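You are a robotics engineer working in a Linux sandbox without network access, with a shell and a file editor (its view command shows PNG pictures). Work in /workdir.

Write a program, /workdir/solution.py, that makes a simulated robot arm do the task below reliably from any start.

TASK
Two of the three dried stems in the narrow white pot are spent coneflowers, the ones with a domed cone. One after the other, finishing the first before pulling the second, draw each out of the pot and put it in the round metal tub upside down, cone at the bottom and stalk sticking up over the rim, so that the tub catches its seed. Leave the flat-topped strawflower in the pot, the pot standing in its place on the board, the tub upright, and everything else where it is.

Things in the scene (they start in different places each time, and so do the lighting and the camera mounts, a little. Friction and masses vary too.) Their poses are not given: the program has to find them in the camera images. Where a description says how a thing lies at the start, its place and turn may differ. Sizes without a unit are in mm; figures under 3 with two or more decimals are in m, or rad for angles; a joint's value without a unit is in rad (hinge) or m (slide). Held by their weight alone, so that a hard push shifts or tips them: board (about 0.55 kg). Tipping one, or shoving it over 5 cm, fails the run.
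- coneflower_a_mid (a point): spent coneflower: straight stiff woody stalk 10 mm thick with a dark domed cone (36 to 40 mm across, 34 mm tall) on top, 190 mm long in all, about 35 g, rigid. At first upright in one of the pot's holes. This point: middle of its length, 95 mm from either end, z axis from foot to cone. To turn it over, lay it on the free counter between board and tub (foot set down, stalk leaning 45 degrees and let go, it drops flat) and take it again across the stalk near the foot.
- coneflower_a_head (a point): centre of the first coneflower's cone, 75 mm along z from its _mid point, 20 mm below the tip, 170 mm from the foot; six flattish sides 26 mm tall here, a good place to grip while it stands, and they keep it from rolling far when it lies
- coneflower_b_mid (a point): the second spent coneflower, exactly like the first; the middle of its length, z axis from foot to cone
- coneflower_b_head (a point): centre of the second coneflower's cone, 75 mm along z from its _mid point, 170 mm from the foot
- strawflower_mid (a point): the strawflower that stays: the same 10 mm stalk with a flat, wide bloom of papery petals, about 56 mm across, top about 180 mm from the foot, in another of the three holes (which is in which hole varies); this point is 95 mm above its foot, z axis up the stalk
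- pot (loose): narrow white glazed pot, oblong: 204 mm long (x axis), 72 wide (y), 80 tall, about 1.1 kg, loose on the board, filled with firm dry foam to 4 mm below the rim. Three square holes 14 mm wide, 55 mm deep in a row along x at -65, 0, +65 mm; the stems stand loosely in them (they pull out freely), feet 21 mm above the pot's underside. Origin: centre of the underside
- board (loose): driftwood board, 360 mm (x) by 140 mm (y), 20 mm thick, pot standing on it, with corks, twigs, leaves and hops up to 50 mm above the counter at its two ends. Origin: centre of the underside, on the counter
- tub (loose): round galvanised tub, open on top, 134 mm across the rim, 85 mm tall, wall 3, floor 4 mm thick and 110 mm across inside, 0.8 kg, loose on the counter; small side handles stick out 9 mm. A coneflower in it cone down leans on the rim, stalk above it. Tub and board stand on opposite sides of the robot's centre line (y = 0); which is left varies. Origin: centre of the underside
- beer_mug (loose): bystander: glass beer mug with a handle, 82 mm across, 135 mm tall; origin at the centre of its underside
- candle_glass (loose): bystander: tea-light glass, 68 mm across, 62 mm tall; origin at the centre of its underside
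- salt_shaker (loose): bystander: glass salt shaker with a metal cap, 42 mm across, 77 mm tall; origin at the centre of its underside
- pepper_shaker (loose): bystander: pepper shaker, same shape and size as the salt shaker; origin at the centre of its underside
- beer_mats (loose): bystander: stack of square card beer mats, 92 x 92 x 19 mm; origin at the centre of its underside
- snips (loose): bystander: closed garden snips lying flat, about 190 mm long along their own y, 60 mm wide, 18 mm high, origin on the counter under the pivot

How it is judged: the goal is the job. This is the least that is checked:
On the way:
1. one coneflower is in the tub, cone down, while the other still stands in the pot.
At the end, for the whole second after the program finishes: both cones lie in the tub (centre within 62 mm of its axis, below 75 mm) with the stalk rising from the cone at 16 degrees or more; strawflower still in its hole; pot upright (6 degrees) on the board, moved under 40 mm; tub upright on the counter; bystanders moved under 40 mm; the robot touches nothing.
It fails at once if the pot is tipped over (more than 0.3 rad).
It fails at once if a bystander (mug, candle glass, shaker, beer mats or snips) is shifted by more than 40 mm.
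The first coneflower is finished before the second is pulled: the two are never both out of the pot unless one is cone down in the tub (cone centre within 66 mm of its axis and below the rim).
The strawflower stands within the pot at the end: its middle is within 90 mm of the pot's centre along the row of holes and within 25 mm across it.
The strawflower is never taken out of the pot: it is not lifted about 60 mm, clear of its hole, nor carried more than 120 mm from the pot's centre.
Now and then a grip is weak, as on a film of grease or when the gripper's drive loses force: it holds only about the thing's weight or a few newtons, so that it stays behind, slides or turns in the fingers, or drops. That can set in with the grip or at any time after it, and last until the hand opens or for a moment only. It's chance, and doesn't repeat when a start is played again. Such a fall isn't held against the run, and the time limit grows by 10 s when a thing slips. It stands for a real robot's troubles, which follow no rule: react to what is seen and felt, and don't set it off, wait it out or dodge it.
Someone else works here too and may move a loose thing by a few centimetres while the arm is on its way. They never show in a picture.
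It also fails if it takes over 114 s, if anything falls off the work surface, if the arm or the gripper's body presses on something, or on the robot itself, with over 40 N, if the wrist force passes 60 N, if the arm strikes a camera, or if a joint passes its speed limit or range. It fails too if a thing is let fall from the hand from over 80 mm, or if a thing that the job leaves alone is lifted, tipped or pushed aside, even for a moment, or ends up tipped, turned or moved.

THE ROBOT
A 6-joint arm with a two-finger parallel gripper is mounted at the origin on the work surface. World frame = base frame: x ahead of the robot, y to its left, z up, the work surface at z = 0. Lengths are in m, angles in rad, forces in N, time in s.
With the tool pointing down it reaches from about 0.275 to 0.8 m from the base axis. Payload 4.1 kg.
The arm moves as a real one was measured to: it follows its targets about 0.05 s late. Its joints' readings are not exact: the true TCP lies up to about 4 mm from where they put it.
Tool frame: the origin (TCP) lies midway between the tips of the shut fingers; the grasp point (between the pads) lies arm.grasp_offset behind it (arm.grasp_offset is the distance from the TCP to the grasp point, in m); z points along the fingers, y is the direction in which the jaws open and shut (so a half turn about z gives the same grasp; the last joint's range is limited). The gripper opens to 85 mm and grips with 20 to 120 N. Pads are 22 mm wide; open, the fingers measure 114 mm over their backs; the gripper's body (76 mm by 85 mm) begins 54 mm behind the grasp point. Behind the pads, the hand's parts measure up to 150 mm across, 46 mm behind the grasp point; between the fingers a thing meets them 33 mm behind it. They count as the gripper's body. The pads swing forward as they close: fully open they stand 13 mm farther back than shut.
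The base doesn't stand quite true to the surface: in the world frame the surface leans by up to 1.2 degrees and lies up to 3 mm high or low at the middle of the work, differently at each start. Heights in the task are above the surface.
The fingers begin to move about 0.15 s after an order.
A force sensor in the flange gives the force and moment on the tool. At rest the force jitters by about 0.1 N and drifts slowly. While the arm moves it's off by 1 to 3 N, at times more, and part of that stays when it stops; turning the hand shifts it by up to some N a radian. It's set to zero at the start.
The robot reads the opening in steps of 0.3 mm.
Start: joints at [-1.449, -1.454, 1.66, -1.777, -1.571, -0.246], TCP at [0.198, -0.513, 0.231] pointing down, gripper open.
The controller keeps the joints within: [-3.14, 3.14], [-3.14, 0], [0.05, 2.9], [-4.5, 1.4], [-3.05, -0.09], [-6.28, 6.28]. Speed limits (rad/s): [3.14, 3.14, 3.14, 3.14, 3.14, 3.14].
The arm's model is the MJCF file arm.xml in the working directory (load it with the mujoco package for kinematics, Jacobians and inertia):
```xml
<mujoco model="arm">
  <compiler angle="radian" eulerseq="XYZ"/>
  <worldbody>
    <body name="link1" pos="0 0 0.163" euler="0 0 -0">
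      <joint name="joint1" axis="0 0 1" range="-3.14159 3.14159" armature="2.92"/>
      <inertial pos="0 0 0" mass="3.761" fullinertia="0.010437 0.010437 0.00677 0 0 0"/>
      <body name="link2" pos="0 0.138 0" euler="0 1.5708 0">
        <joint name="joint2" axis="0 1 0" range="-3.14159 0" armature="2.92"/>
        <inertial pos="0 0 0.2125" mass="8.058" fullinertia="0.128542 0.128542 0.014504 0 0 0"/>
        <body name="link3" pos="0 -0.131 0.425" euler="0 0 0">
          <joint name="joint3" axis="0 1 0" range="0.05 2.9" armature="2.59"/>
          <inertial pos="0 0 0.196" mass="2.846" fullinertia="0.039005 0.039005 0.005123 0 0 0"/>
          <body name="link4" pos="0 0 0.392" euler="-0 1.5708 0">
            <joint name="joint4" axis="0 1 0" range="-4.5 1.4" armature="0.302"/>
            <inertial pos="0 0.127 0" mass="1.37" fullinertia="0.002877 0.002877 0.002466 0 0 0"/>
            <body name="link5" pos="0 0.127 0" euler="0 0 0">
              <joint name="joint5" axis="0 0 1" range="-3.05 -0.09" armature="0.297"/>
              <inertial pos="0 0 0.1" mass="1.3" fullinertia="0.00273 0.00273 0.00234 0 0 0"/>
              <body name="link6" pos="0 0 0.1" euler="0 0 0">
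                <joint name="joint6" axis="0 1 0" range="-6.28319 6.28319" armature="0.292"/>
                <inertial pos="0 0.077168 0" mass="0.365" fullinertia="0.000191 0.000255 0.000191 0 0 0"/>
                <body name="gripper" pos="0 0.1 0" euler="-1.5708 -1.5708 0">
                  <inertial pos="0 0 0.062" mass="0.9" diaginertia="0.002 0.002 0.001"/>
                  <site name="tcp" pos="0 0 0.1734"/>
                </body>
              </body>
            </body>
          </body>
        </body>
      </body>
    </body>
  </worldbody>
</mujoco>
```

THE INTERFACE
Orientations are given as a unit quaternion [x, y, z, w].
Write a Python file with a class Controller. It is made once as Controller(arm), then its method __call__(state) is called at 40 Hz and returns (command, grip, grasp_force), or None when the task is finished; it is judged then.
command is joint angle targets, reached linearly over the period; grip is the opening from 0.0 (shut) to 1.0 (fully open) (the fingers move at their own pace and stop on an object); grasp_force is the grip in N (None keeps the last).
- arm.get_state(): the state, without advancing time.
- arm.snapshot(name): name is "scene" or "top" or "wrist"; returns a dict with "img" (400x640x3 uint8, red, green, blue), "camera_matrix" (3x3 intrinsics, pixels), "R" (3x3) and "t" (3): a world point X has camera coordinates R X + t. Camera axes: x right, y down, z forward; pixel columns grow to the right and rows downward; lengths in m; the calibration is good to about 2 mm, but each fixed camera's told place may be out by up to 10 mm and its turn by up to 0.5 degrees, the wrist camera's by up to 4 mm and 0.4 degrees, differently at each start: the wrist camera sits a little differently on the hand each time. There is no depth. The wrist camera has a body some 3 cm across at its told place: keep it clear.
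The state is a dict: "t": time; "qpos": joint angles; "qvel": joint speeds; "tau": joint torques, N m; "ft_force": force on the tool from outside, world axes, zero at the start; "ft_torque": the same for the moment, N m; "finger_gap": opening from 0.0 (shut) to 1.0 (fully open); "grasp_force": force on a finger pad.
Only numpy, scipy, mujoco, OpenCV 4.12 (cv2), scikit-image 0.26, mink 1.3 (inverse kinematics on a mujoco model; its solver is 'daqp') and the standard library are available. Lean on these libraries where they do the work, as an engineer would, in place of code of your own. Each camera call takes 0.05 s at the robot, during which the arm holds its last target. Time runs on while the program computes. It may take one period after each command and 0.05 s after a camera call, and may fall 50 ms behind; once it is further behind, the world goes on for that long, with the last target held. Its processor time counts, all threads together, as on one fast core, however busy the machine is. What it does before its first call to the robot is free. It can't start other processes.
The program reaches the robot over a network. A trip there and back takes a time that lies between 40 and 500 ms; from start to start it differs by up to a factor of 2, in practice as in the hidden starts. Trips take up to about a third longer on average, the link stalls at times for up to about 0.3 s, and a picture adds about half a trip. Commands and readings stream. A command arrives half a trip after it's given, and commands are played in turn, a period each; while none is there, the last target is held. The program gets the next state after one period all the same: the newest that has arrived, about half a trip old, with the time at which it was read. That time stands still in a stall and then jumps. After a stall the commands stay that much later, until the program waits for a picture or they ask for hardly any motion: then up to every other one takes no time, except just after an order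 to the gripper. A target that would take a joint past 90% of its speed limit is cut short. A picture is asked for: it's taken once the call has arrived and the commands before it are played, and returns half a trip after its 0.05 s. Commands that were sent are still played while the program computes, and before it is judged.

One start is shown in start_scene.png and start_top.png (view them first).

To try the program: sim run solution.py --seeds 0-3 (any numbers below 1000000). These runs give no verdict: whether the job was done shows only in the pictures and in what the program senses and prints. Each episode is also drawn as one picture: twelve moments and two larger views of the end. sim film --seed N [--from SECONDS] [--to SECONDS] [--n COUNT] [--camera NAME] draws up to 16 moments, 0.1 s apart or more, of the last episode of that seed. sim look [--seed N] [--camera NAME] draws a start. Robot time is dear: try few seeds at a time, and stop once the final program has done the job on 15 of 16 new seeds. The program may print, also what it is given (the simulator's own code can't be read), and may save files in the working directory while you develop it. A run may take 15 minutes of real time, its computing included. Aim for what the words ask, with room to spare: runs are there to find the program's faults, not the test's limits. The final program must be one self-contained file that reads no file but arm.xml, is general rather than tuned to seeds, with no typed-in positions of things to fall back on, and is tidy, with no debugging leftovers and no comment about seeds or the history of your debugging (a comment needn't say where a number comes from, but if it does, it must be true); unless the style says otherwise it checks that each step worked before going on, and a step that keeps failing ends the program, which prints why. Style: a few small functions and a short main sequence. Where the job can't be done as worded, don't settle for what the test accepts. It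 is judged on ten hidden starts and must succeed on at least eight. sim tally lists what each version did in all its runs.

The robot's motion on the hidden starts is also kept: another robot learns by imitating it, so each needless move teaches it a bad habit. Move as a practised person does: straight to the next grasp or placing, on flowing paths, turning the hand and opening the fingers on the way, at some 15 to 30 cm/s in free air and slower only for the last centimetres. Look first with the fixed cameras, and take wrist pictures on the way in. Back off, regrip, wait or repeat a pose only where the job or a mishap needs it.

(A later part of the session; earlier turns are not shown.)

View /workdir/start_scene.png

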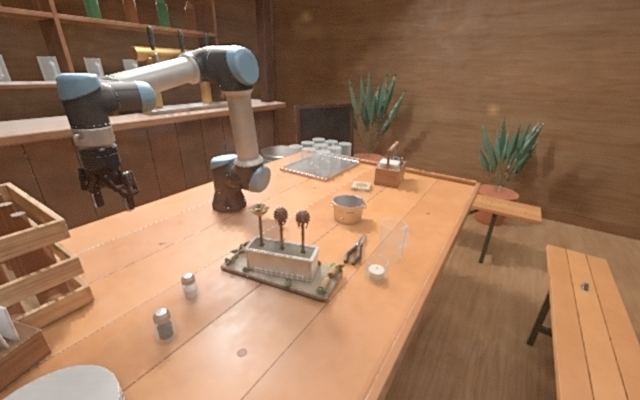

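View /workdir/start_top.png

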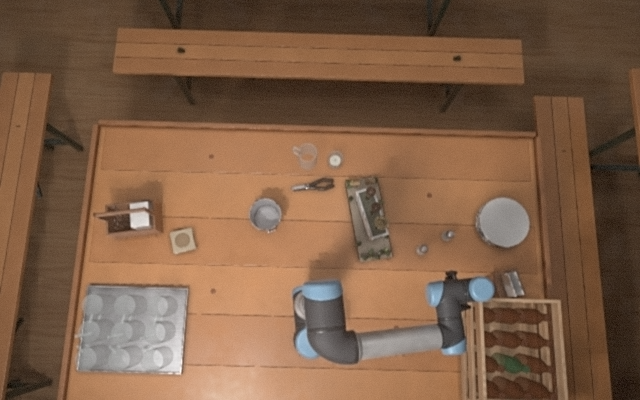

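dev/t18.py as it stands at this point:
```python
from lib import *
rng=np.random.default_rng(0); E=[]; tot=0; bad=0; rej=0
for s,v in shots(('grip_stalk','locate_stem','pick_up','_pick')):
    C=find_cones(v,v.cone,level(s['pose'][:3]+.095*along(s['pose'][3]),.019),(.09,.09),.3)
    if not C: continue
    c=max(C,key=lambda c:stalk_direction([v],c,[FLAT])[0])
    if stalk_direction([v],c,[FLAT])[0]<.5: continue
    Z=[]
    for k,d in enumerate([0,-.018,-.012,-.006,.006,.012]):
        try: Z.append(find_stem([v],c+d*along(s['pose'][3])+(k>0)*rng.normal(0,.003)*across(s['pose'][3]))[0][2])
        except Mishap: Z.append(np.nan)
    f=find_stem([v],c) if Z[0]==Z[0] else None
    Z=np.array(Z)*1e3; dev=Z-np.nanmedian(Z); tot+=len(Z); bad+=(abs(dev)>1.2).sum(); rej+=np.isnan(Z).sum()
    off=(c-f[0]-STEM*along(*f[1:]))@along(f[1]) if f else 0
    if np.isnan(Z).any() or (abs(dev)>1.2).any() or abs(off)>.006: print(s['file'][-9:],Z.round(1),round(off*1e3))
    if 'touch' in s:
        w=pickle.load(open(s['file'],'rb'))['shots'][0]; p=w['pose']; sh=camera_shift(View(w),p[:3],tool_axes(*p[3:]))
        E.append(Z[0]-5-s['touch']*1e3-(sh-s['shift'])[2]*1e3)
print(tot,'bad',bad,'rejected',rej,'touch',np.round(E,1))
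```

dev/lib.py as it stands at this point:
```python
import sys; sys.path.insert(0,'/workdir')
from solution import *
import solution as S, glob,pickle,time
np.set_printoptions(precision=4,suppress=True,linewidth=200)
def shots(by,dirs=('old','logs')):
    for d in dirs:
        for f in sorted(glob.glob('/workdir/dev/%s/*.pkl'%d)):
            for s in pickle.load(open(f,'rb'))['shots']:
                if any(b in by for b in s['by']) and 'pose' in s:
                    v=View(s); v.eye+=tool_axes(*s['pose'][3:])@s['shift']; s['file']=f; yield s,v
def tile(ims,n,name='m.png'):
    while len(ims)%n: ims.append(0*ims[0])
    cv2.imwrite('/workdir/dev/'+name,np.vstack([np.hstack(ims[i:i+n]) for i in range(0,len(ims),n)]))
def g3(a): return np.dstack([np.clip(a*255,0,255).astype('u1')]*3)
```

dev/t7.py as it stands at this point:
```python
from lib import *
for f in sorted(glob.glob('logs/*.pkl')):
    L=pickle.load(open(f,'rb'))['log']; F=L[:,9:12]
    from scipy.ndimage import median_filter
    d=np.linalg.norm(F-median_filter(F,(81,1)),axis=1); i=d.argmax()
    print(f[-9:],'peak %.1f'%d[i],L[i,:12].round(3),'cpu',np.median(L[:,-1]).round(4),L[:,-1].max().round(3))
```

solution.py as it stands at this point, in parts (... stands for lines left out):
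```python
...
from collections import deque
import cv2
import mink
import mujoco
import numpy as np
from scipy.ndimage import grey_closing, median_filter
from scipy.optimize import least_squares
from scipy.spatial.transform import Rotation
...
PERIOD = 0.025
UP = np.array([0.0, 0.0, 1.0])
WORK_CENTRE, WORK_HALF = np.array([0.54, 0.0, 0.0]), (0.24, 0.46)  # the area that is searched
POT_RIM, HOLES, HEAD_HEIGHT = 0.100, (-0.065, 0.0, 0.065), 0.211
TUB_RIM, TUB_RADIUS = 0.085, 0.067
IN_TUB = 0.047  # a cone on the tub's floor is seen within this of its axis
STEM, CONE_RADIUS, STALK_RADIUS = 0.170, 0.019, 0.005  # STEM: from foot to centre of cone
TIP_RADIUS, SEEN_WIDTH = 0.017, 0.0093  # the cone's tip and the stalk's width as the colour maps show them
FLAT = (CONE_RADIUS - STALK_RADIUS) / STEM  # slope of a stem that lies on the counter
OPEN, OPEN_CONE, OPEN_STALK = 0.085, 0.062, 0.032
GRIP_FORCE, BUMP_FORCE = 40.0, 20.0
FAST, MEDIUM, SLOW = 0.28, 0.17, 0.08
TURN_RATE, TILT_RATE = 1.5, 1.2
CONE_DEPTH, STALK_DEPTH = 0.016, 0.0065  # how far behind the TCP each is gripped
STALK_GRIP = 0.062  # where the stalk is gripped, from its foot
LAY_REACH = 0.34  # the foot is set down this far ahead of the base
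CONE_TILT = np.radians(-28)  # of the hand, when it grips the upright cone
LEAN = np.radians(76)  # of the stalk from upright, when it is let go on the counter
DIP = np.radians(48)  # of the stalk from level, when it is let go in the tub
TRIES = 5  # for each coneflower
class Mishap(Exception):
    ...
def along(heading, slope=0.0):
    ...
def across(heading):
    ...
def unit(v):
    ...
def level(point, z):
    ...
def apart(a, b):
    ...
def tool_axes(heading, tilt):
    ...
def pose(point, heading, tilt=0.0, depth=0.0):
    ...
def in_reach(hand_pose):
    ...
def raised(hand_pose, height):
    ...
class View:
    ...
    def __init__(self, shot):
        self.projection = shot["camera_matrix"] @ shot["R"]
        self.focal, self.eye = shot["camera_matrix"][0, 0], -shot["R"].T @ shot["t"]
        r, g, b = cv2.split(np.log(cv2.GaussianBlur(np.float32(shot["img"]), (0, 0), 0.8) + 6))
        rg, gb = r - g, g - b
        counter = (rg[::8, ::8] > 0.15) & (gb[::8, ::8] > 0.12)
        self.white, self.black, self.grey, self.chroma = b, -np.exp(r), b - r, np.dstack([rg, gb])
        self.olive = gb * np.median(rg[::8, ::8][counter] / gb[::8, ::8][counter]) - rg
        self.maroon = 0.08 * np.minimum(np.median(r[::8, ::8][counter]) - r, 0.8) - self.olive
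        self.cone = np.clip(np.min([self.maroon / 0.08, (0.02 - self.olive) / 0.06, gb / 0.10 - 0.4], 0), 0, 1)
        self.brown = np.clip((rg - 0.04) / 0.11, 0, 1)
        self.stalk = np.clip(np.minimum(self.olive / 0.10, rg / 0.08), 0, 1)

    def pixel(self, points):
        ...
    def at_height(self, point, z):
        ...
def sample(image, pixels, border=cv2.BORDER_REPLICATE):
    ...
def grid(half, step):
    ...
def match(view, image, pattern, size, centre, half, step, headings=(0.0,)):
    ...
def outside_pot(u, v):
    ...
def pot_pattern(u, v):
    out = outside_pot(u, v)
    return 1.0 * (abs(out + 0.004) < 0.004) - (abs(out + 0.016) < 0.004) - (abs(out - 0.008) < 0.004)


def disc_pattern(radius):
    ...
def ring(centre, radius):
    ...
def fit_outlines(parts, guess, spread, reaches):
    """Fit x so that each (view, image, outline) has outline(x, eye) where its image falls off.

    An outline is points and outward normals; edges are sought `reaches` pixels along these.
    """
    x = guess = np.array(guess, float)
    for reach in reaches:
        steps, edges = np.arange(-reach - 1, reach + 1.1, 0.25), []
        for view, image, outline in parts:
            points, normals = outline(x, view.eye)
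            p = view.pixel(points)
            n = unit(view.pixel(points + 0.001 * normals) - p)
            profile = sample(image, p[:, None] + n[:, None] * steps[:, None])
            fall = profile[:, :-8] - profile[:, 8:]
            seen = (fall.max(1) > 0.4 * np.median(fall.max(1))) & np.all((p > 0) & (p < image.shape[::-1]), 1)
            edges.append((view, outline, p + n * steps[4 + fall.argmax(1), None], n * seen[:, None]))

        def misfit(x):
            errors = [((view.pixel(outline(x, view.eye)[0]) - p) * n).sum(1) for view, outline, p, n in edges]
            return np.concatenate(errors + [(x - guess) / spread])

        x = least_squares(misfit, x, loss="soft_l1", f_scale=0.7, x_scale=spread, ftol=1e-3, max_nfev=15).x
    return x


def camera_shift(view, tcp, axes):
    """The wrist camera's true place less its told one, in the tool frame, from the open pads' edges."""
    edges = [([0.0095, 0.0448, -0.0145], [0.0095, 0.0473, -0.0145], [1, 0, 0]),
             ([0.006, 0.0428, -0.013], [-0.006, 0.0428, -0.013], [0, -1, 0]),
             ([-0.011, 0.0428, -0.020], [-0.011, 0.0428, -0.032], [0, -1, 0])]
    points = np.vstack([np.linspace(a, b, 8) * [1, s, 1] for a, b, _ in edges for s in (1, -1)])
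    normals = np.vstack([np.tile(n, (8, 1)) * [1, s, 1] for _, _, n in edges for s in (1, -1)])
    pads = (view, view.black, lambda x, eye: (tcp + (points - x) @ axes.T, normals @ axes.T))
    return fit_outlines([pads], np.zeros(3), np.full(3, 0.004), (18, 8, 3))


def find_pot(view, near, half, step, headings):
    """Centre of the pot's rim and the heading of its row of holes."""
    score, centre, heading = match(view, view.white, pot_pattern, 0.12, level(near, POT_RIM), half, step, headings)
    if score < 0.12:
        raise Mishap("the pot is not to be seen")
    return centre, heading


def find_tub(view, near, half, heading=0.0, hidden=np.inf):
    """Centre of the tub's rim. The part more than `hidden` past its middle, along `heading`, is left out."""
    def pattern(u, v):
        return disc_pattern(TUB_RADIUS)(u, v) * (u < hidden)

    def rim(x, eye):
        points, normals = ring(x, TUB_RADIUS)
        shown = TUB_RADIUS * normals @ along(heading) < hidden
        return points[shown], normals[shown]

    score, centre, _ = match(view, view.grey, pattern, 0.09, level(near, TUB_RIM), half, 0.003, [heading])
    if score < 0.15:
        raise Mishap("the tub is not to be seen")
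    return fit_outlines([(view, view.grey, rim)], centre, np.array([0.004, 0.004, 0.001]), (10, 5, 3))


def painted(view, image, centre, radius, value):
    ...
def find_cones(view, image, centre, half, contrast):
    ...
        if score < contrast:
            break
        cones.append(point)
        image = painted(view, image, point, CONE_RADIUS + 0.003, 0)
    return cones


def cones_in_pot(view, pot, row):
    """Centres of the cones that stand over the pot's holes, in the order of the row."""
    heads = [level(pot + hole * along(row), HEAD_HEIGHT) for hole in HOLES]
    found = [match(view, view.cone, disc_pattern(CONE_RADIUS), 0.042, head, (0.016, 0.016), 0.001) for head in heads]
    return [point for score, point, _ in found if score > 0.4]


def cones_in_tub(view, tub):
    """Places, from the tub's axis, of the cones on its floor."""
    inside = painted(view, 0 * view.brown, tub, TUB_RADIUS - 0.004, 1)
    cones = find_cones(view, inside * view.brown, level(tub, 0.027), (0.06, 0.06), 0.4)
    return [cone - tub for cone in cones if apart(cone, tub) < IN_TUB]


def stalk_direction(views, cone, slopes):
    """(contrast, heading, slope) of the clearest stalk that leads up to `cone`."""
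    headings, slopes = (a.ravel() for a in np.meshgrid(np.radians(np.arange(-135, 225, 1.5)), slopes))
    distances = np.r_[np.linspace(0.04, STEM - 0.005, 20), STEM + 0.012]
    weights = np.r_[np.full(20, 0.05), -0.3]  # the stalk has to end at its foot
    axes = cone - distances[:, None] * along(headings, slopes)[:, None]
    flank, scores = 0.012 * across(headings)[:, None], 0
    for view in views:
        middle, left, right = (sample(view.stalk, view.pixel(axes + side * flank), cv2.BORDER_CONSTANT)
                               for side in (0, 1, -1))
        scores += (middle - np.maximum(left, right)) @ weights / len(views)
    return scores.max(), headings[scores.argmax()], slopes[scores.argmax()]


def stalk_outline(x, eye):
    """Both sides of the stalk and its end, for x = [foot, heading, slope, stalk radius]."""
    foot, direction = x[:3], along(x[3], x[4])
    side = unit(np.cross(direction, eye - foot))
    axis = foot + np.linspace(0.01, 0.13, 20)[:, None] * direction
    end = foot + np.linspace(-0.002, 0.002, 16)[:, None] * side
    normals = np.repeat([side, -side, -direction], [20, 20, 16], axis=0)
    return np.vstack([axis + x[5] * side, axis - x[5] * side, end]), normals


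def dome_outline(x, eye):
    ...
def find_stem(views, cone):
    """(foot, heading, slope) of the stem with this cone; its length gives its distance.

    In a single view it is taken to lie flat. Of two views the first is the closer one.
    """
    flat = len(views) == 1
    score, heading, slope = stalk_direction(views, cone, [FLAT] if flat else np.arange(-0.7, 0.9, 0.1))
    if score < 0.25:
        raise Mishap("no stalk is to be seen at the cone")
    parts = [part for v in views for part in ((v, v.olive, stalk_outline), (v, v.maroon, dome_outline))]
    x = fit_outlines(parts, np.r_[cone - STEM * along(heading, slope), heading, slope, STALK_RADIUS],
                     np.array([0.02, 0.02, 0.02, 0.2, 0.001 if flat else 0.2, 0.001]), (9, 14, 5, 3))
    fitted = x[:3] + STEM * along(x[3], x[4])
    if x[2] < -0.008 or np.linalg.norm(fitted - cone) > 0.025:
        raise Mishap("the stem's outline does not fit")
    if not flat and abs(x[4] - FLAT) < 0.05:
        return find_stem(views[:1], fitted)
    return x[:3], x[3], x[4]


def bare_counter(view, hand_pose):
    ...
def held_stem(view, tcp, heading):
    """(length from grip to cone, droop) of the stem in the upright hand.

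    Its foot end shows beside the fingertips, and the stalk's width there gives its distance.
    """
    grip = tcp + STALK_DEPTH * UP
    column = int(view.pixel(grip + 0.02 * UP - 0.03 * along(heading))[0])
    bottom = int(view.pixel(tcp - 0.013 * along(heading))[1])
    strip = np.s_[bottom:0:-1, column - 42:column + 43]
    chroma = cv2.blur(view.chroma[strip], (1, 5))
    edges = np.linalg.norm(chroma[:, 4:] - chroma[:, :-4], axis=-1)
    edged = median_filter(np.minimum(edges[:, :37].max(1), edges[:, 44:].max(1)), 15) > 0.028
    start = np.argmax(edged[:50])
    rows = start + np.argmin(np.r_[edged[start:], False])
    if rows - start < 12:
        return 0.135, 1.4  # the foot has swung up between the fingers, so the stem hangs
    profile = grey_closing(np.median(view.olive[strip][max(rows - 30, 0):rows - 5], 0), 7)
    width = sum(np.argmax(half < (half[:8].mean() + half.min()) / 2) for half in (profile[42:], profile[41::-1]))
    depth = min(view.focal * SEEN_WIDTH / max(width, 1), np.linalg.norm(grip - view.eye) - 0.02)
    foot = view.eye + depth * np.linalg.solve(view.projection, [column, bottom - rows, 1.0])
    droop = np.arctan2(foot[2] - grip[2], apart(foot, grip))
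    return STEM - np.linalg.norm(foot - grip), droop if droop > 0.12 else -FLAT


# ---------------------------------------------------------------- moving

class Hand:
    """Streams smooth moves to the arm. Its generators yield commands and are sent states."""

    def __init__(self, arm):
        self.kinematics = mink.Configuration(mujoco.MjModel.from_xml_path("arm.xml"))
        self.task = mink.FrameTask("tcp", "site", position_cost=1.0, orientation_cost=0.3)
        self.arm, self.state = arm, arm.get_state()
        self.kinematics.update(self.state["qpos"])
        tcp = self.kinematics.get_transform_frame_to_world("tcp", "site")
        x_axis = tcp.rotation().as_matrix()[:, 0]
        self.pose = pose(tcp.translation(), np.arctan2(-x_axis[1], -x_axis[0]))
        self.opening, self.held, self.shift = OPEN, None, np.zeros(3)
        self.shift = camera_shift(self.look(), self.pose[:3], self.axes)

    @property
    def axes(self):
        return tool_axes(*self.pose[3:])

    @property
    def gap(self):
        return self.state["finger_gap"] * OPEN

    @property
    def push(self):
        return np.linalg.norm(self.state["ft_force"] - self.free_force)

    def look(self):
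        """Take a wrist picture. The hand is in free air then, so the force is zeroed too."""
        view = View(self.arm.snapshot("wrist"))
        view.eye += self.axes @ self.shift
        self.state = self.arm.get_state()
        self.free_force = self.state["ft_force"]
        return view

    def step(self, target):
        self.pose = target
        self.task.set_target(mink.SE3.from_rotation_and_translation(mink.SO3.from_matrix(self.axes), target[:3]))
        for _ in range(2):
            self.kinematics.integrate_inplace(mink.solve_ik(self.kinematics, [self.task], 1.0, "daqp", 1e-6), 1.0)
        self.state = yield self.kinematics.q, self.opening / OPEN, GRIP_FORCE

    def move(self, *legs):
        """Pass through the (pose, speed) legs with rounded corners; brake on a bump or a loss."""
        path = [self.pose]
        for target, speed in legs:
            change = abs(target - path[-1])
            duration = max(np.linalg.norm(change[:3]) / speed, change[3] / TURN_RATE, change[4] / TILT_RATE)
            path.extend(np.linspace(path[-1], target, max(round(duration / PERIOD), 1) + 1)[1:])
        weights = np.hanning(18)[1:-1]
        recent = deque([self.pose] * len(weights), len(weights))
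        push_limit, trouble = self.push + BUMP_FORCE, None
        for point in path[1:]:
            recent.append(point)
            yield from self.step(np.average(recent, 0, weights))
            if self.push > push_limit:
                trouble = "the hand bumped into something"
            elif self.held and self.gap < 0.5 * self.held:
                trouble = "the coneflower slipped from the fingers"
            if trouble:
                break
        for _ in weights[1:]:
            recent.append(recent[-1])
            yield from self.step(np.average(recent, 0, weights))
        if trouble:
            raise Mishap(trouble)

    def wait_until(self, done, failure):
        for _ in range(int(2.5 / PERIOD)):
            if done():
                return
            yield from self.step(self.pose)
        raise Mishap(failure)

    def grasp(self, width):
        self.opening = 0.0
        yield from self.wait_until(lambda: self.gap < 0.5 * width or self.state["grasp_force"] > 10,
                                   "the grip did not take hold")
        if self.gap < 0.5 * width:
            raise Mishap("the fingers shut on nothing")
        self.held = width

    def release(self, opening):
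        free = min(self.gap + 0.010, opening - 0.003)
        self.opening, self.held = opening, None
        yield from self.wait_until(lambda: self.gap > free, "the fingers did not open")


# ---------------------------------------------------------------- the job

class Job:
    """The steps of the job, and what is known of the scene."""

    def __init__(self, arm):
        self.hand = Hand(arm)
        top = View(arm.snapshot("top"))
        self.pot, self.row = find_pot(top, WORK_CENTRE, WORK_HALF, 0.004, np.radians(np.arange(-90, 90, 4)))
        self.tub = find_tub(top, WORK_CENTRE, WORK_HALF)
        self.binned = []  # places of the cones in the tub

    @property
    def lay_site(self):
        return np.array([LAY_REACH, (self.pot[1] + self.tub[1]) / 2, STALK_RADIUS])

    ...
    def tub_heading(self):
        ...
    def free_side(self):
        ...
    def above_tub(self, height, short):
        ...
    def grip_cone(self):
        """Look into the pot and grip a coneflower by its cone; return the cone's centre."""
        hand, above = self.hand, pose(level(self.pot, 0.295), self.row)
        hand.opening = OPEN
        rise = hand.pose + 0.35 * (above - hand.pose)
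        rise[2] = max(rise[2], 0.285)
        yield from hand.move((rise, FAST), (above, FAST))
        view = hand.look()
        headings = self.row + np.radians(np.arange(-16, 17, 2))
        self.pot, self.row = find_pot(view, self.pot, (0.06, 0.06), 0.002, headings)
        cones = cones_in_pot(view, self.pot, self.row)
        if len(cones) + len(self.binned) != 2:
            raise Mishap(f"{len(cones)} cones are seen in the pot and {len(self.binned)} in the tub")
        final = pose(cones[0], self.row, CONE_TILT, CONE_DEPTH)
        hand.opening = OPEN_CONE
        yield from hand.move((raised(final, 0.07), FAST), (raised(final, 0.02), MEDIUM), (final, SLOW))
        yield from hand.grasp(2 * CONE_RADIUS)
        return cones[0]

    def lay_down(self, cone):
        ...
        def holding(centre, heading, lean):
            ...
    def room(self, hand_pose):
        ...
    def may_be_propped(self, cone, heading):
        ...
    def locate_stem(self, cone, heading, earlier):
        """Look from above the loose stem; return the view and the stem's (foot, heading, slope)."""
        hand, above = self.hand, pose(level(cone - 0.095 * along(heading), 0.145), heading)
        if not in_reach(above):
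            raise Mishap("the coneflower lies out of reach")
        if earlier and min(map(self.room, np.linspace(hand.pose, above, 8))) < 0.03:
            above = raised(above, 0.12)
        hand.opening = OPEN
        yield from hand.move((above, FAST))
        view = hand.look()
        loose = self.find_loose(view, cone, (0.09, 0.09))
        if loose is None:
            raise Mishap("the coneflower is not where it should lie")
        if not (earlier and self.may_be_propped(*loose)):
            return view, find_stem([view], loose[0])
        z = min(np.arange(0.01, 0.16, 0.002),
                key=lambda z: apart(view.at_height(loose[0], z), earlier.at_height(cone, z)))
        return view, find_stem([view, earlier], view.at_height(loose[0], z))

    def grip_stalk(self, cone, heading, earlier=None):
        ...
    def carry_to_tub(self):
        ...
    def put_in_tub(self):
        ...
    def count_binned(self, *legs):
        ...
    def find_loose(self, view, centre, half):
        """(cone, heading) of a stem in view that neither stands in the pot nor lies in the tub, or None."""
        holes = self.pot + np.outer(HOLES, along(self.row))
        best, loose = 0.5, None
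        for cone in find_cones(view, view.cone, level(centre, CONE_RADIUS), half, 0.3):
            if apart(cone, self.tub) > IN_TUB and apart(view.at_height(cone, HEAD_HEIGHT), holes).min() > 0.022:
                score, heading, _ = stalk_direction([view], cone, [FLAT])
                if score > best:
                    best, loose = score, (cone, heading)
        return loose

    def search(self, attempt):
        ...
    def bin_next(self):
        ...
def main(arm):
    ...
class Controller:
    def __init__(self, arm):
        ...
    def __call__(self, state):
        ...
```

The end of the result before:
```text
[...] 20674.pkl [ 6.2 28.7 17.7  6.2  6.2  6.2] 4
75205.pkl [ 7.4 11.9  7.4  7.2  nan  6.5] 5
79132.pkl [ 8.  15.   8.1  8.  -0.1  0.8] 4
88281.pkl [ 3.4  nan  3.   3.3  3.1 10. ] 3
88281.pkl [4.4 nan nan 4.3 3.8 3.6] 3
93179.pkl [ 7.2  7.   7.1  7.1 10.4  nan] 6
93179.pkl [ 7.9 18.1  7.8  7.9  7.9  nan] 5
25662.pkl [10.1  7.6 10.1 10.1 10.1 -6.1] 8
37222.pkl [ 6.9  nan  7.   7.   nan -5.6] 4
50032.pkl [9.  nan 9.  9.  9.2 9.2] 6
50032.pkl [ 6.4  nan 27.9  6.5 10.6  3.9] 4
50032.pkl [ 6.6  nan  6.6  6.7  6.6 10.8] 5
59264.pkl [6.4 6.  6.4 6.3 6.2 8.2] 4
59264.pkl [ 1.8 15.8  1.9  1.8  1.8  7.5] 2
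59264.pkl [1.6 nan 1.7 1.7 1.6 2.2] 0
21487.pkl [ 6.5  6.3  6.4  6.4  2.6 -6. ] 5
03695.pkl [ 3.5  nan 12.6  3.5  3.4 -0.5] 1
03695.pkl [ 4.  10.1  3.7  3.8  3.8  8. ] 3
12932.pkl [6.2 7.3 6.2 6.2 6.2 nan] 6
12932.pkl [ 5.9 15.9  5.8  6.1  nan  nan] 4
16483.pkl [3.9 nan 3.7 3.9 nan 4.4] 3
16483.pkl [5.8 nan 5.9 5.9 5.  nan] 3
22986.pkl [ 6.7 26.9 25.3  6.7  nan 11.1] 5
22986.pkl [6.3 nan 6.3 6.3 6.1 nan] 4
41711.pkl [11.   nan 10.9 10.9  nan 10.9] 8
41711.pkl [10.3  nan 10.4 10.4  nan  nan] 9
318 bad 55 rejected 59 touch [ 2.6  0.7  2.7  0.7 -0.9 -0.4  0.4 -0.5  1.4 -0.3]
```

```bash
cd /workdir; python - <<'E'
s=open('solution.py').read()
def rep(a,b):
    global s
    assert s.count(a)==1,a
    s=s.replace(a,b)
rep('''            fall = profile[:, :-8] - profile[:, 8:]
''','''            fall = profile[:, :-8] - profile[:, 8:]
            if reach > 3:
                fall = median_filter(fall, (7, 1))  # in a wide search, neighbouring points have to agree
''')
rep('''    x = fit_outlines(parts, np.r_[cone - STEM * along(heading, slope), heading, slope, STALK_RADIUS],
                     np.array([0.02, 0.02, 0.02, 0.2, 0.001 if flat else 0.2, 0.001]), (9, 14, 5, 3))
''','''    x = fit_outlines(parts, np.r_[stalk_end(views[0], cone, heading, slope), heading, slope, STALK_RADIUS],
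                     np.array([0.02, 0.02, 0.02, 0.2, 0.001 if flat else 0.2, 0.001]), (9, 6, 3))
''')
rep("def stalk_outline(",'''def stalk_end(view, cone, heading, slope):
    """Where the stalk's colour stops, going back from the cone."""
    axis = cone - np.arange(0.11, STEM + 0.035, 0.0005)[:, None] * along(heading, slope)
    band = axis[:, None] + np.linspace(-0.008, 0.008, 9)[:, None] * across(heading)
    profile = sample(view.stalk, view.pixel(band)).mean(1)
    return axis[np.argmax(np.cumsum(profile - (profile[:50].mean() + profile[-15:].mean()) / 2))]


def stalk_outline(''')
rep('''    out = outside_pot(u, v)
    return 1.0 * (abs(out + 0.004) < 0.004) - (abs(out + 0.016) < 0.004) - (abs(out - 0.008) < 0.004)''',
'''    """The foam against the rim and what lies just outside it."""
    out = outside_pot(u, v) + 0.007
    return 1.0 * (abs(out + 0.007) < 0.007) - (abs(out - 0.007) < 0.007)''')
rep("match(view, view.white, pot_pattern","match(view, view.green, pot_pattern")
rep("self.white, self.black, self.grey, self.chroma = b, -np.exp(r), b - r, np.dstack([rg, gb])","self.black, self.grey, self.chroma = -np.exp(r), b - r, np.dstack([rg, gb])")
rep("        self.brown =","        self.green = np.clip(np.minimum((0.04 - rg) / 0.06, self.olive / 0.08), 0, 1)\n        self.brown =")
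rep("pose(level(self.pot, 0.295), self.row)","pose(level(self.pot - 0.012 * along(self.row), 0.295), self.row)")
open('solution.py','w').write(s)
E
cd dev; python t18.py; cat > t19.py <<'E'
from lib import *
import os
om=S.match; sc=[]
def m(*a,**k):
    r=om(*a,**k); sc.append(round(r[0],2)); return r
S.match=m; seen=set(); ims=[]; T=[]
for f in sorted(glob.glob('old/*.pkl')+glob.glob('logs/*.pkl')):
    sh=pickle.load(open(f,'rb'))['shots']
    if len(sh)<3: continue
    key=sh[1]['t'].round(4).tobytes()
    if key in seen: continue
    seen.add(key); sc.clear(); top=View(sh[1])
    p,r=find_pot(top, WORK_CENTRE, WORK_HALF, 0.004, np.radians(np.arange(-90, 90, 4))); out=[sc[0],p[:2],round(r,2)]
    for s in sh:
        if 'grip_cone' in s['by'] or 'over_pot' in s['by']:
            v=View(s); v.eye+=tool_axes(*s['pose'][3:])@s['shift']; sc.clear()
            p2,r2=find_pot(v,p,(.06,.06),.002,r+np.radians(np.arange(-16,17,2))); C=cones_in_pot(v,p2,r2)
            H=p2+np.outer(HOLES,along(r2))
            out+=['|',sc[0],((p2-p)[:2]*1e3).round(),round(r2,2),[int(apart(c,H).min()*1e3) for c in C]]
    print(f[-9:],*out); 
    x,y=np.int32(top.pixel(p)); ims.append(cv2.resize(np.vstack([sh[1]['img'][y-40:y+40,x-25:x+25,::-1],g3(top.green[y-40:y+40,x-25:x+25])]),None,fx=2,fy=2))
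tile(ims,len(ims))
E
python t19.py
```

View /workdir/dev/m.png

```text
84490.pkl [6.8 6.5 6.8 6.7 6.5 nan] 4
58974.pkl [5.1 4.9 4.8 4.9 5.  nan] 1
60749.pkl [9.7 9.6 9.8 9.7 9.9 4.2] 5
13906.pkl [7.8 8.  7.7 7.8 8.  nan] 6
36008.pkl [4.3 4.1 4.3 4.4 4.2 8.1] 2
41604.pkl [8.  8.  8.1 8.1 8.  nan] 6
85958.pkl [7.8 7.8 7.9 8.1 8.  nan] 6
88281.pkl [3.1 3.2 3.1 3.2 3.1 nan] 3
25662.pkl [ 9.8 10.1 10.1 10.1 10.2 10.1] 8
50032.pkl [ 6.6  6.5  6.6  6.5  6.5 14.4] 4
21487.pkl [ 6.3  6.4  6.3  6.3  6.4 -1.2] 5
12932.pkl [5.9 5.8 5.8 5.9 5.8 2.4] 4
41711.pkl [10.8 10.7 10.8 10.8 10.8 10.8] 8
41711.pkl [10.3 10.4 10.5 10.6 10.4  nan] 9
318 bad 5 rejected 7 touch [ 2.7  0.9  3.   0.6 -0.8 -0.6  0.5 -0.4  1.5 -0.2]
Traceback (most recent call last):
  File "/workdir/dev/t19.py", line 13, in <module>
    p,r=find_pot(top, WORK_CENTRE, WORK_HALF, 0.004, np.radians(np.arange(-90, 90, 4))); out=[sc[0],p[:2],round(r,2)]
        ~~~~~~~~^^^^^^^^^^^^^^^^^^^^^^^^^^^^^^^^^^^^^^^^^^^^^^^^^^^^^^^^^^^^^^^^^^^^^^^
  File "/workdir/solution.py", line 203, in find_pot
    raise Mishap("the pot is not to be seen")
solution.Mishap: the pot is not to be seen
```

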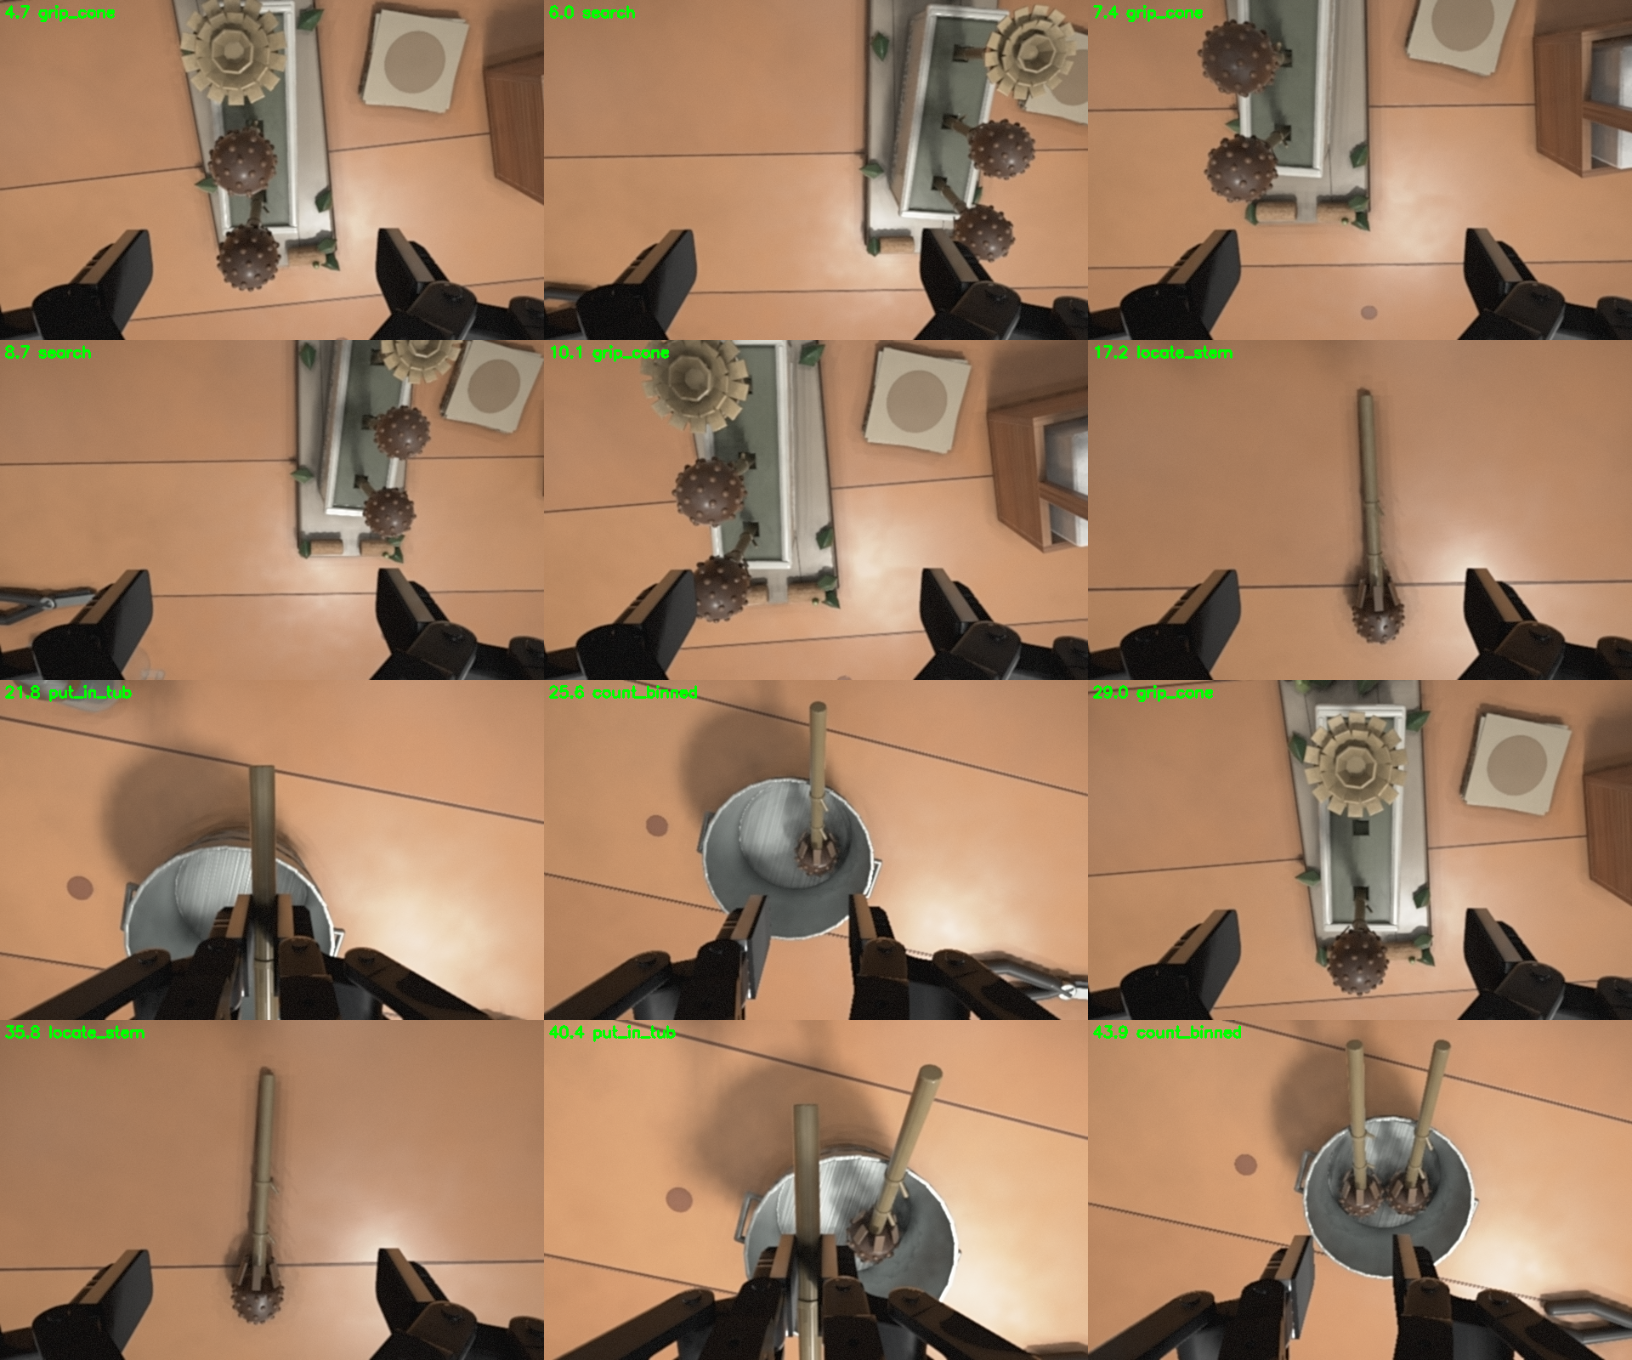

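```bash
cd /workdir; python - <<'E'
s=open('solution.py').read()
def rep(a,b):
    global s
    assert s.count(a)==1,a
    s=s.replace(a,b)
rep('''    """The foam against the rim and what lies just outside it."""
    out = outside_pot(u, v) + 0.007
    return 1.0 * (abs(out + 0.007) < 0.007) - (abs(out - 0.007) < 0.007)''','''    """The rim against the foam within it and what lies just outside."""
    out = outside_pot(u, v)
    return 1.0 * (abs(out + 0.004) < 0.004) - (abs(out + 0.017) < 0.007) - (abs(out - 0.007) < 0.003)''')
rep("match(view, view.green, pot_pattern","match(view, view.rim, pot_pattern")
rep("        self.green = np.clip(np.minimum((0.04 - rg) / 0.06, self.olive / 0.08), 0, 1)\n","        self.rim = np.clip(b - np.median(b), -0.3, 0.7) - np.clip(np.minimum(1 - rg / 0.06, self.olive / 0.08), 0, 1)\n")
rep('''    distances = np.r_[np.linspace(0.04, STEM - 0.005, 20), STEM + 0.012]
    weights = np.r_[np.full(20, 0.05), -0.3]  # the stalk has to end at its foot
    axes = cone - distances[:, None] * along(headings, slopes)[:, None]
''','''    axes = cone - np.linspace(0.045, STEM - 0.005, 20)[:, None] * along(headings, slopes)[:, None]
''')
rep("(middle - np.maximum(left, right)) @ weights / len(views)","(middle - np.maximum(left, right)).mean(1) / len(views)")
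rep("def camera_shift(",'''def edge_contrast(view, image, points, normals):
    """By how much `image` typically falls across an outline."""
    inner, outer = (sample(image, view.pixel(points + step * normals)[None]) for step in (-0.002, 0.002))
    return np.median(inner - outer)


def camera_shift(''')
rep('''    fitted = x[:3] + STEM * along(x[3], x[4])
    if x[2] < -0.008 or np.linalg.norm(fitted - cone) > 0.025:
''','''    view, fitted = views[0], x[:3] + STEM * along(x[3], x[4])
    ends = (edge_contrast(view, view.olive, *(part[-16:] for part in stalk_outline(x, view.eye))),
            edge_contrast(view, view.maroon, *dome_outline(x, view.eye)))
    if min(ends) < 0.02 or x[2] < -0.005 or np.linalg.norm(fitted - cone) > 0.025:
''')
rep("return find_stem(views[:1], fitted)","return find_stem([view], fitted)")
open('solution.py','w').write(s)
E
cd dev; sed -i 's/^rng=/oe=S.edge_contrast; EC=[]\ndef ec(*a):\n    r=oe(*a); EC.append(r); return r\nS.edge_contrast=ec\nrng=/' t18.py; echo "EC=np.array(EC).reshape(-1,2); print(np.sort(EC,0)[[0,1,2,3,5,10,20,150]].T)" >> t18.py; python t18.py; sed -i 's/top.green/top.rim/' t19.py; python t19.py
```

```text
41604.pkl [8.1 8.  8.1 8.1 8.  8.1] 6
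25662.pkl [ 9.8 10.1 10.1 10.1 10.2  9.9] 8
41711.pkl [10.8 10.7 10.9 10.8 10.6 10.6] 8
41711.pkl [10.3 10.4 10.5 10.6 10.5 10.4] 9
318 bad 0 rejected 0 touch [ 2.7  0.9  3.   0.7 -0.8 -0.6  0.5 -0.4  1.5 -0.2]
[[0.0499 0.05   0.05   0.0501 0.0506 0.0509 0.0522 0.0719]
 [0.0584 0.0584 0.0585 0.0586 0.0588 0.0626 0.0636 0.0771]]
41711.pkl 0.32 [0.452 0.416] -0.1 | 0.27 [ 60. -22.] -0.24 [11, 1] | 0.41 [-36. -14.] -0.07 [17] | 0.35 [  4. -14.] -0.1 [12, 8] | 0.33 [ -6. -16.] -0.07 [2]
44656.pkl 0.27 [0.4   0.224] -0.1 | 0.34 [40. -2.] -0.14 [12, 10]
84490.pkl 0.26 [ 0.54  -0.164] 0.17 | 0.41 [ 12. -18.] 0.21 [4, 6] | 0.49 [ 12. -20.] 0.21 [5]
58816.pkl 0.32 [ 0.376 -0.356] 0.03 | 0.65 [2. 4.] 0.03 [0, 2]
58974.pkl 0.37 [ 0.532 -0.228] -0.1 | 0.74 [10. -4.] -0.14 [4, 3]
59573.pkl 0.35 [0.476 0.18 ] -0.24 | 0.58 [-2. -4.] -0.21 [2, 5]
60749.pkl 0.36 [0.476 0.344] -0.24 | 0.37 [16.  0.] -0.21 [1, 1]
80990.pkl 0.3 [ 0.6  -0.22] -0.17 | 0.34 [ 4. -2.] -0.21 [5, 4]
13906.pkl 0.22 [0.428 0.232] -0.17 | 0.54 [0. 2.] -0.21 [4, 7] | 0.68 [0. 2.] -0.21 [7]
36008.pkl 0.34 [0.456 0.264] 0.03 | 0.58 [4. 6.] 0.03 [2, 4] | 0.74 [4. 6.] 0.03 [4]
42821.pkl 0.35 [ 0.548 -0.208] 0.03 | 0.4 [-4. -8.] -0.03 [4, 6] | 0.56 [-4. -8.] 0.03 [6]
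89142.pkl 0.41 [0.456 0.172] -0.17 | 0.63 [20.  0.] -0.17 [1, 2]
91893.pkl 0.23 [0.564 0.24 ] -0.17 | 0.55 [12. -8.] -0.14 [3, 2]
17291.pkl 0.37 [ 0.556 -0.256] -0.31 | 0.51 [  0. -14.] -0.28 [2, 3]
20674.pkl 0.28 [ 0.5   -0.348] -0.24 | 0.52 [-14. -12.] -0.24 [5, 5]
25662.pkl 0.32 [ 0.444 -0.324] -0.17 | 0.47 [10.  8.] -0.17 [4, 7]
37222.pkl 0.25 [0.428 0.216] -0.17 | 0.59 [16. -8.] -0.17 [3, 9] | 0.5 [18. -8.] -0.17 [9, 5]
50032.pkl 0.34 [ 0.472 -0.256] 0.24 | 0.47 [  2. -12.] 0.24 [2, 2] | 0.56 [  2. -12.] 0.21 [11, 2]
59264.pkl 0.24 [0.464 0.228] -0.17 | 0.52 [ 6. -4.] -0.21 [3, 5]
```

```bash
cd /workdir; python - <<'E'
s=open('solution.py').read()
def rep(a,b):
    global s
    assert s.count(a)==1,a
    s=s.replace(a,b)
rep("(abs(out + 0.017) < 0.007) - (abs(out - 0.007) < 0.003)","(abs(out + 0.016) < 0.004) - (abs(out - 0.008) < 0.004)")
rep("        self.rim = np.clip(b - np.median(b), -0.3, 0.7) - np.clip(np.minimum(1 - rg / 0.06, self.olive / 0.08), 0, 1)\n","")
rep("self.black, self.grey, self.chroma = -np.exp(r), b - r, np.dstack([rg, gb])","self.white, self.black, self.grey, self.chroma = b, -np.exp(r), b - r, np.dstack([rg, gb])")
a=s.index("def find_pot("); b=s.index("def find_tub(")
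s=s[:a]+'''def find_pot(view):
    """Centre of the pot's rim and the heading of its row of holes."""
    score, centre, heading = match(view, view.white, pot_pattern, 0.12, level(WORK_CENTRE, POT_RIM), WORK_HALF, 0.004,
                                   np.radians(np.arange(-90, 90, 3)))
    if score < 0.12:
        raise Mishap("the pot is not to be seen")
    return centre, heading


'''+s[b:]
rep("find_pot(top, WORK_CENTRE, WORK_HALF, 0.004, np.radians(np.arange(-90, 90, 4)))","find_pot(top)")
a=s.index("def cones_in_pot("); b=s.index("def cones_in_tub(")
s=s[:a]+'''def cones_in_pot(view, pot, row):
    """Centres of the cones that stand over the pot, in the order of the row."""
    cones = find_cones(view, view.cone, level(pot, HEAD_HEIGHT), (0.12, 0.12), 0.5)
    return sorted((c for c in cones if abs((c - pot) @ across(row)) < 0.055), key=lambda c: c @ along(row))


'''+s[b:]
rep("pose(level(self.pot - 0.012 * along(self.row), 0.295), self.row)","pose(level(self.pot - 0.015 * along(self.row), 0.32), self.row)")
rep('''        view = hand.look()
        headings = self.row + np.radians(np.arange(-16, 17, 2))
        self.pot, self.row = find_pot(view, self.pot, (0.06, 0.06), 0.002, headings)
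        cones = cones_in_pot(view, self.pot, self.row)
''','''        cones = cones_in_pot(hand.look(), self.pot, self.row)
''')
rep('''        final = pose(cones[0], self.row, CONE''','''        self.pot = self.pot + level(cones[0] - min(self.holes, key=lambda hole: apart(hole, cones[0])), 0)
        final = pose(cones[0], self.row, CONE''')
rep('''        holes = self.pot + np.outer(HOLES, along(self.row))
''','')
rep("HEAD_HEIGHT), holes).min()","HEAD_HEIGHT), self.holes).min()")
rep('''    @property
    def lay_site(''','''    @property
    def holes(self):
        return self.pot + np.outer(HOLES, along(self.row))

    @property
    def lay_site(''')
open('solution.py','w').write(s)
E
cd dev; cat > t19.py <<'E'
from lib import *
om=S.match; sc=[]
def m(*a,**k):
    r=om(*a,**k); sc.append(round(r[0],2)); return r
S.match=m; seen=set()
for f in sorted(glob.glob('old/*.pkl')+glob.glob('logs/*.pkl'),key=lambda f:-len(pickle.load(open(f,'rb'))['shots'])):
    sh=pickle.load(open(f,'rb'))['shots']
    if len(sh)<3: continue
    key=sh[1]['t'].round(4).tobytes()
    if key in seen: continue
    seen.add(key); sc.clear(); top=View(sh[1])
    p,r=find_pot(top); out=[sc[0],p[:2],round(r,2)]
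    w=top.white.copy(); top.white=painted(top,w,p,.13,float(np.median(w[150:250,200:440]))); 
    try: find_pot(top)
    except Mishap: pass
    out+=['2nd',sc[-1]]
    for s in sh:
        if 'grip_cone' in s['by'] or 'over_pot' in s['by']:
            v=View(s); v.eye+=tool_axes(*s['pose'][3:])@s['shift']; sc.clear(); C=cones_in_pot(v,p,r); H=p+np.outer(HOLES,along(r))
            out+=['|',list(sc),[((c-H[apart(c,H).argmin()])[:2]*1e3).round().astype(int).tolist() for c in C]]
    print(f[-9:],*out)
E
python t19.py
```

```text
36008.pkl 0.34 [0.456 0.264] 0.05 2nd 0.12 | [0.84, 0.77, 0.29] [[7, 5], [7, 7]] | [0.84, 0.3] [[9, 7]]
21487.pkl 0.27 [0.464 0.228] -0.21 2nd 0.11 | [0.74, 0.72, 0.45] [[6, -8], [10, -8]] | [0.73, 0.42] [[8, -8]] | [0.72, 0.45] [[8, -8]] | [0.73, 0.41] [[10, -8]] | [0.73, 0.43] [[8, -8]]
50032.pkl 0.23 [ 0.472 -0.256] 0.21 2nd 0.13 | [0.78, 0.77, 0.34] [[4, -12], [4, -10]] | [0.79, 0.75, 0.35] [[4, -22], [4, -10]]
41711.pkl 0.25 [0.452 0.416] -0.05 2nd 0.11 | [0.81, 0.77, 0.33] [[-8, -16], [-5, -19]] | [0.84, 0.78, 0.16] [[-8, -20], [-5, -21]] | [0.78, 0.77, 0.18] [[-6, -18], [-3, -19]] | [0.77, 0.28] [[-3, -17]]
42821.pkl 0.34 [ 0.552 -0.208] -0.05 2nd 0.11 | [0.82, 0.8, 0.46] [[-5, -11], [-3, -5]] | [0.79, 0.43] [[-3, -3]]
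41604.pkl 0.4 [ 0.6  -0.22] -0.21 2nd 0.13 | [0.84, 0.79, 0.48] [[2, -8], [2, -6]] | [0.84, 0.45] [[2, -6]] | [0.82, 0.46] [[2, -8]]
13906.pkl 0.26 [0.424 0.232] -0.21 2nd 0.07 | [0.87, 0.79, 0.2] [[8, 0], [10, 2]] | [0.87, 0.21] [[10, 2]]
37222.pkl 0.31 [0.428 0.216] -0.21 2nd 0.1 | [0.84, 0.82, 0.33] [[18, -14], [22, -10]] | [0.86, 0.83, 0.33] [[8, -12], [22, -10]]
84490.pkl 0.33 [ 0.54  -0.164] 0.16 2nd 0.11 | [0.86, 0.77, 0.52, 0.26] [[16, -22], [18, -18]] | [0.84, 0.51, 0.29] [[16, -18]]
03695.pkl 0.32 [0.456 0.172] -0.16 2nd 0.11 | [0.88, 0.84, 0.23] [[20, 0], [20, -2]] | [0.86, 0.21] [[20, -2]]
93179.pkl 0.32 [ 0.5   -0.348] -0.26 2nd 0.13 | [0.84, 0.76, 0.61, 0.34] [[-11, -17], [-9, -13]]
75205.pkl 0.44 [ 0.556 -0.256] -0.31 2nd 0.12 | [0.79, 0.76, 0.29] [[-2, -16], [8, -14]]
79132.pkl 0.3 [0.564 0.24 ] -0.16 2nd 0.1 | [0.9, 0.66, 0.36] [[14, -12], [14, -10]]
25662.pkl 0.32 [ 0.448 -0.324] -0.16 2nd 0.12 | [0.82, 0.81, 0.56, 0.34] [[10, 10], [12, 8]]
58974.pkl 0.37 [ 0.536 -0.232] -0.16 2nd 0.11 | [0.84, 0.79, 0.31] [[8, -6], [6, -4]]
60749.pkl 0.28 [0.476 0.344] -0.26 2nd 0.1 | [0.88, 0.82, 0.55, 0.38] [[14, 0], [17, 3]]
44656.pkl 0.33 [0.428 0.224] -0.16 2nd 0.1 | [0.89, 0.83, 0.27] [[0, -6], [2, -4]]
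58816.pkl 0.24 [ 0.376 -0.356] 0.05 2nd 0.12 | [0.77, 0.69, 0.34] [[3, 5], [0, 4]]
59573.pkl 0.34 [0.476 0.18 ] -0.21 2nd 0.12 | [0.83, 0.76, 0.27] [[0, -6], [0, -8]]
```

```bash
cd /workdir; sed -i 's/(0.12, 0.12), 0.5)/(0.12, 0.12), 0.55)/; s/@ across(row)) < 0.055/@ across(row)) < 0.045/' solution.py; awk 'length>120{print FNR": "length}' solution.py; sim run solution.py --seeds 105,200-206
```

```text
seed 105: ran (39.38 s)
  peaks (forces smoothed over 0.04 s; joint_speed as a share of its limit): {'wrist_N': 6.04, 'joint_speed': 0.59}; upsets: ['tub was moved 29 mm at 15.7 s']
  printed:
    Both coneflowers are seen cone down in the tub
seed 200: ran (42.94 s)
  peaks (forces smoothed over 0.04 s; joint_speed as a share of its limit): {'wrist_N': 5.78, 'joint_speed': 0.6}
  printed:
    At 23.9 s: the coneflower slipped from the fingers
    Both coneflowers are seen cone down in the tub
seed 201: ran (41.79 s)
  peaks (forces smoothed over 0.04 s; joint_speed as a share of its limit): {'wrist_N': 3.98, 'joint_speed': 0.62}
  printed:
    At 23.7 s: the coneflower slipped from the fingers
    Both coneflowers are seen cone down in the tub
seed 202: ran (40.78 s)
  peaks (forces smoothed over 0.04 s; joint_speed as a share of its limit): {'wrist_N': 3.98, 'joint_speed': 0.66}
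  printed:
    Both coneflowers are seen cone down in the tub
seed 203: ran (37.01 s)
  peaks (forces smoothed over 0.04 s; joint_speed as a share of its limit): {'wrist_N': 3.9, 'joint_speed': 0.69}; upsets: ['tub was moved 23 mm at 14.5 s']
  printed:
    Both coneflowers are seen cone down in the tub
seed 204: ran (44.0 s, 0.05 s of it while the program computed)
  peaks (forces smoothed over 0.04 s; joint_speed as a share of its limit): {'wrist_N': 5.07, 'joint_speed': 0.53}
  printed:
    At 14.4 s: the coneflower slipped from the fingers
    Both coneflowers are seen cone down in the tub
seed 205: ran (39.89 s)
  peaks (forces smoothed over 0.04 s; joint_speed as a share of its limit): {'wrist_N': 4.9, 'joint_speed': 0.68}; upsets: ['tub was moved 21 mm at 15.5 s']
  printed:
    Both coneflowers are seen cone down in the tub
seed 206: ran (37.03 s)
  peaks (forces smoothed over 0.04 s; joint_speed as a share of its limit): {'wrist_N': 3.97, 'joint_speed': 0.63}; upsets: ['tub was moved 22 mm at 15.0 s']
  printed:
    Both coneflowers are seen cone down in the tub
seed 105 drawn, picture: /workdir/pics/film_72_105.png
seed 200 drawn, picture: /workdir/pics/film_72_200.png
seed 201 drawn, picture: /workdir/pics/film_72_201.png
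seed 202 drawn, picture: /workdir/pics/film_72_202.png
seed 203 drawn, picture: /workdir/pics/film_72_203.png
seed 204 drawn, picture: /workdir/pics/film_72_204.png
seed 205 drawn, picture: /workdir/pics/film_72_205.png
seed 206 drawn, picture: /workdir/pics/film_72_206.png
8 run
```

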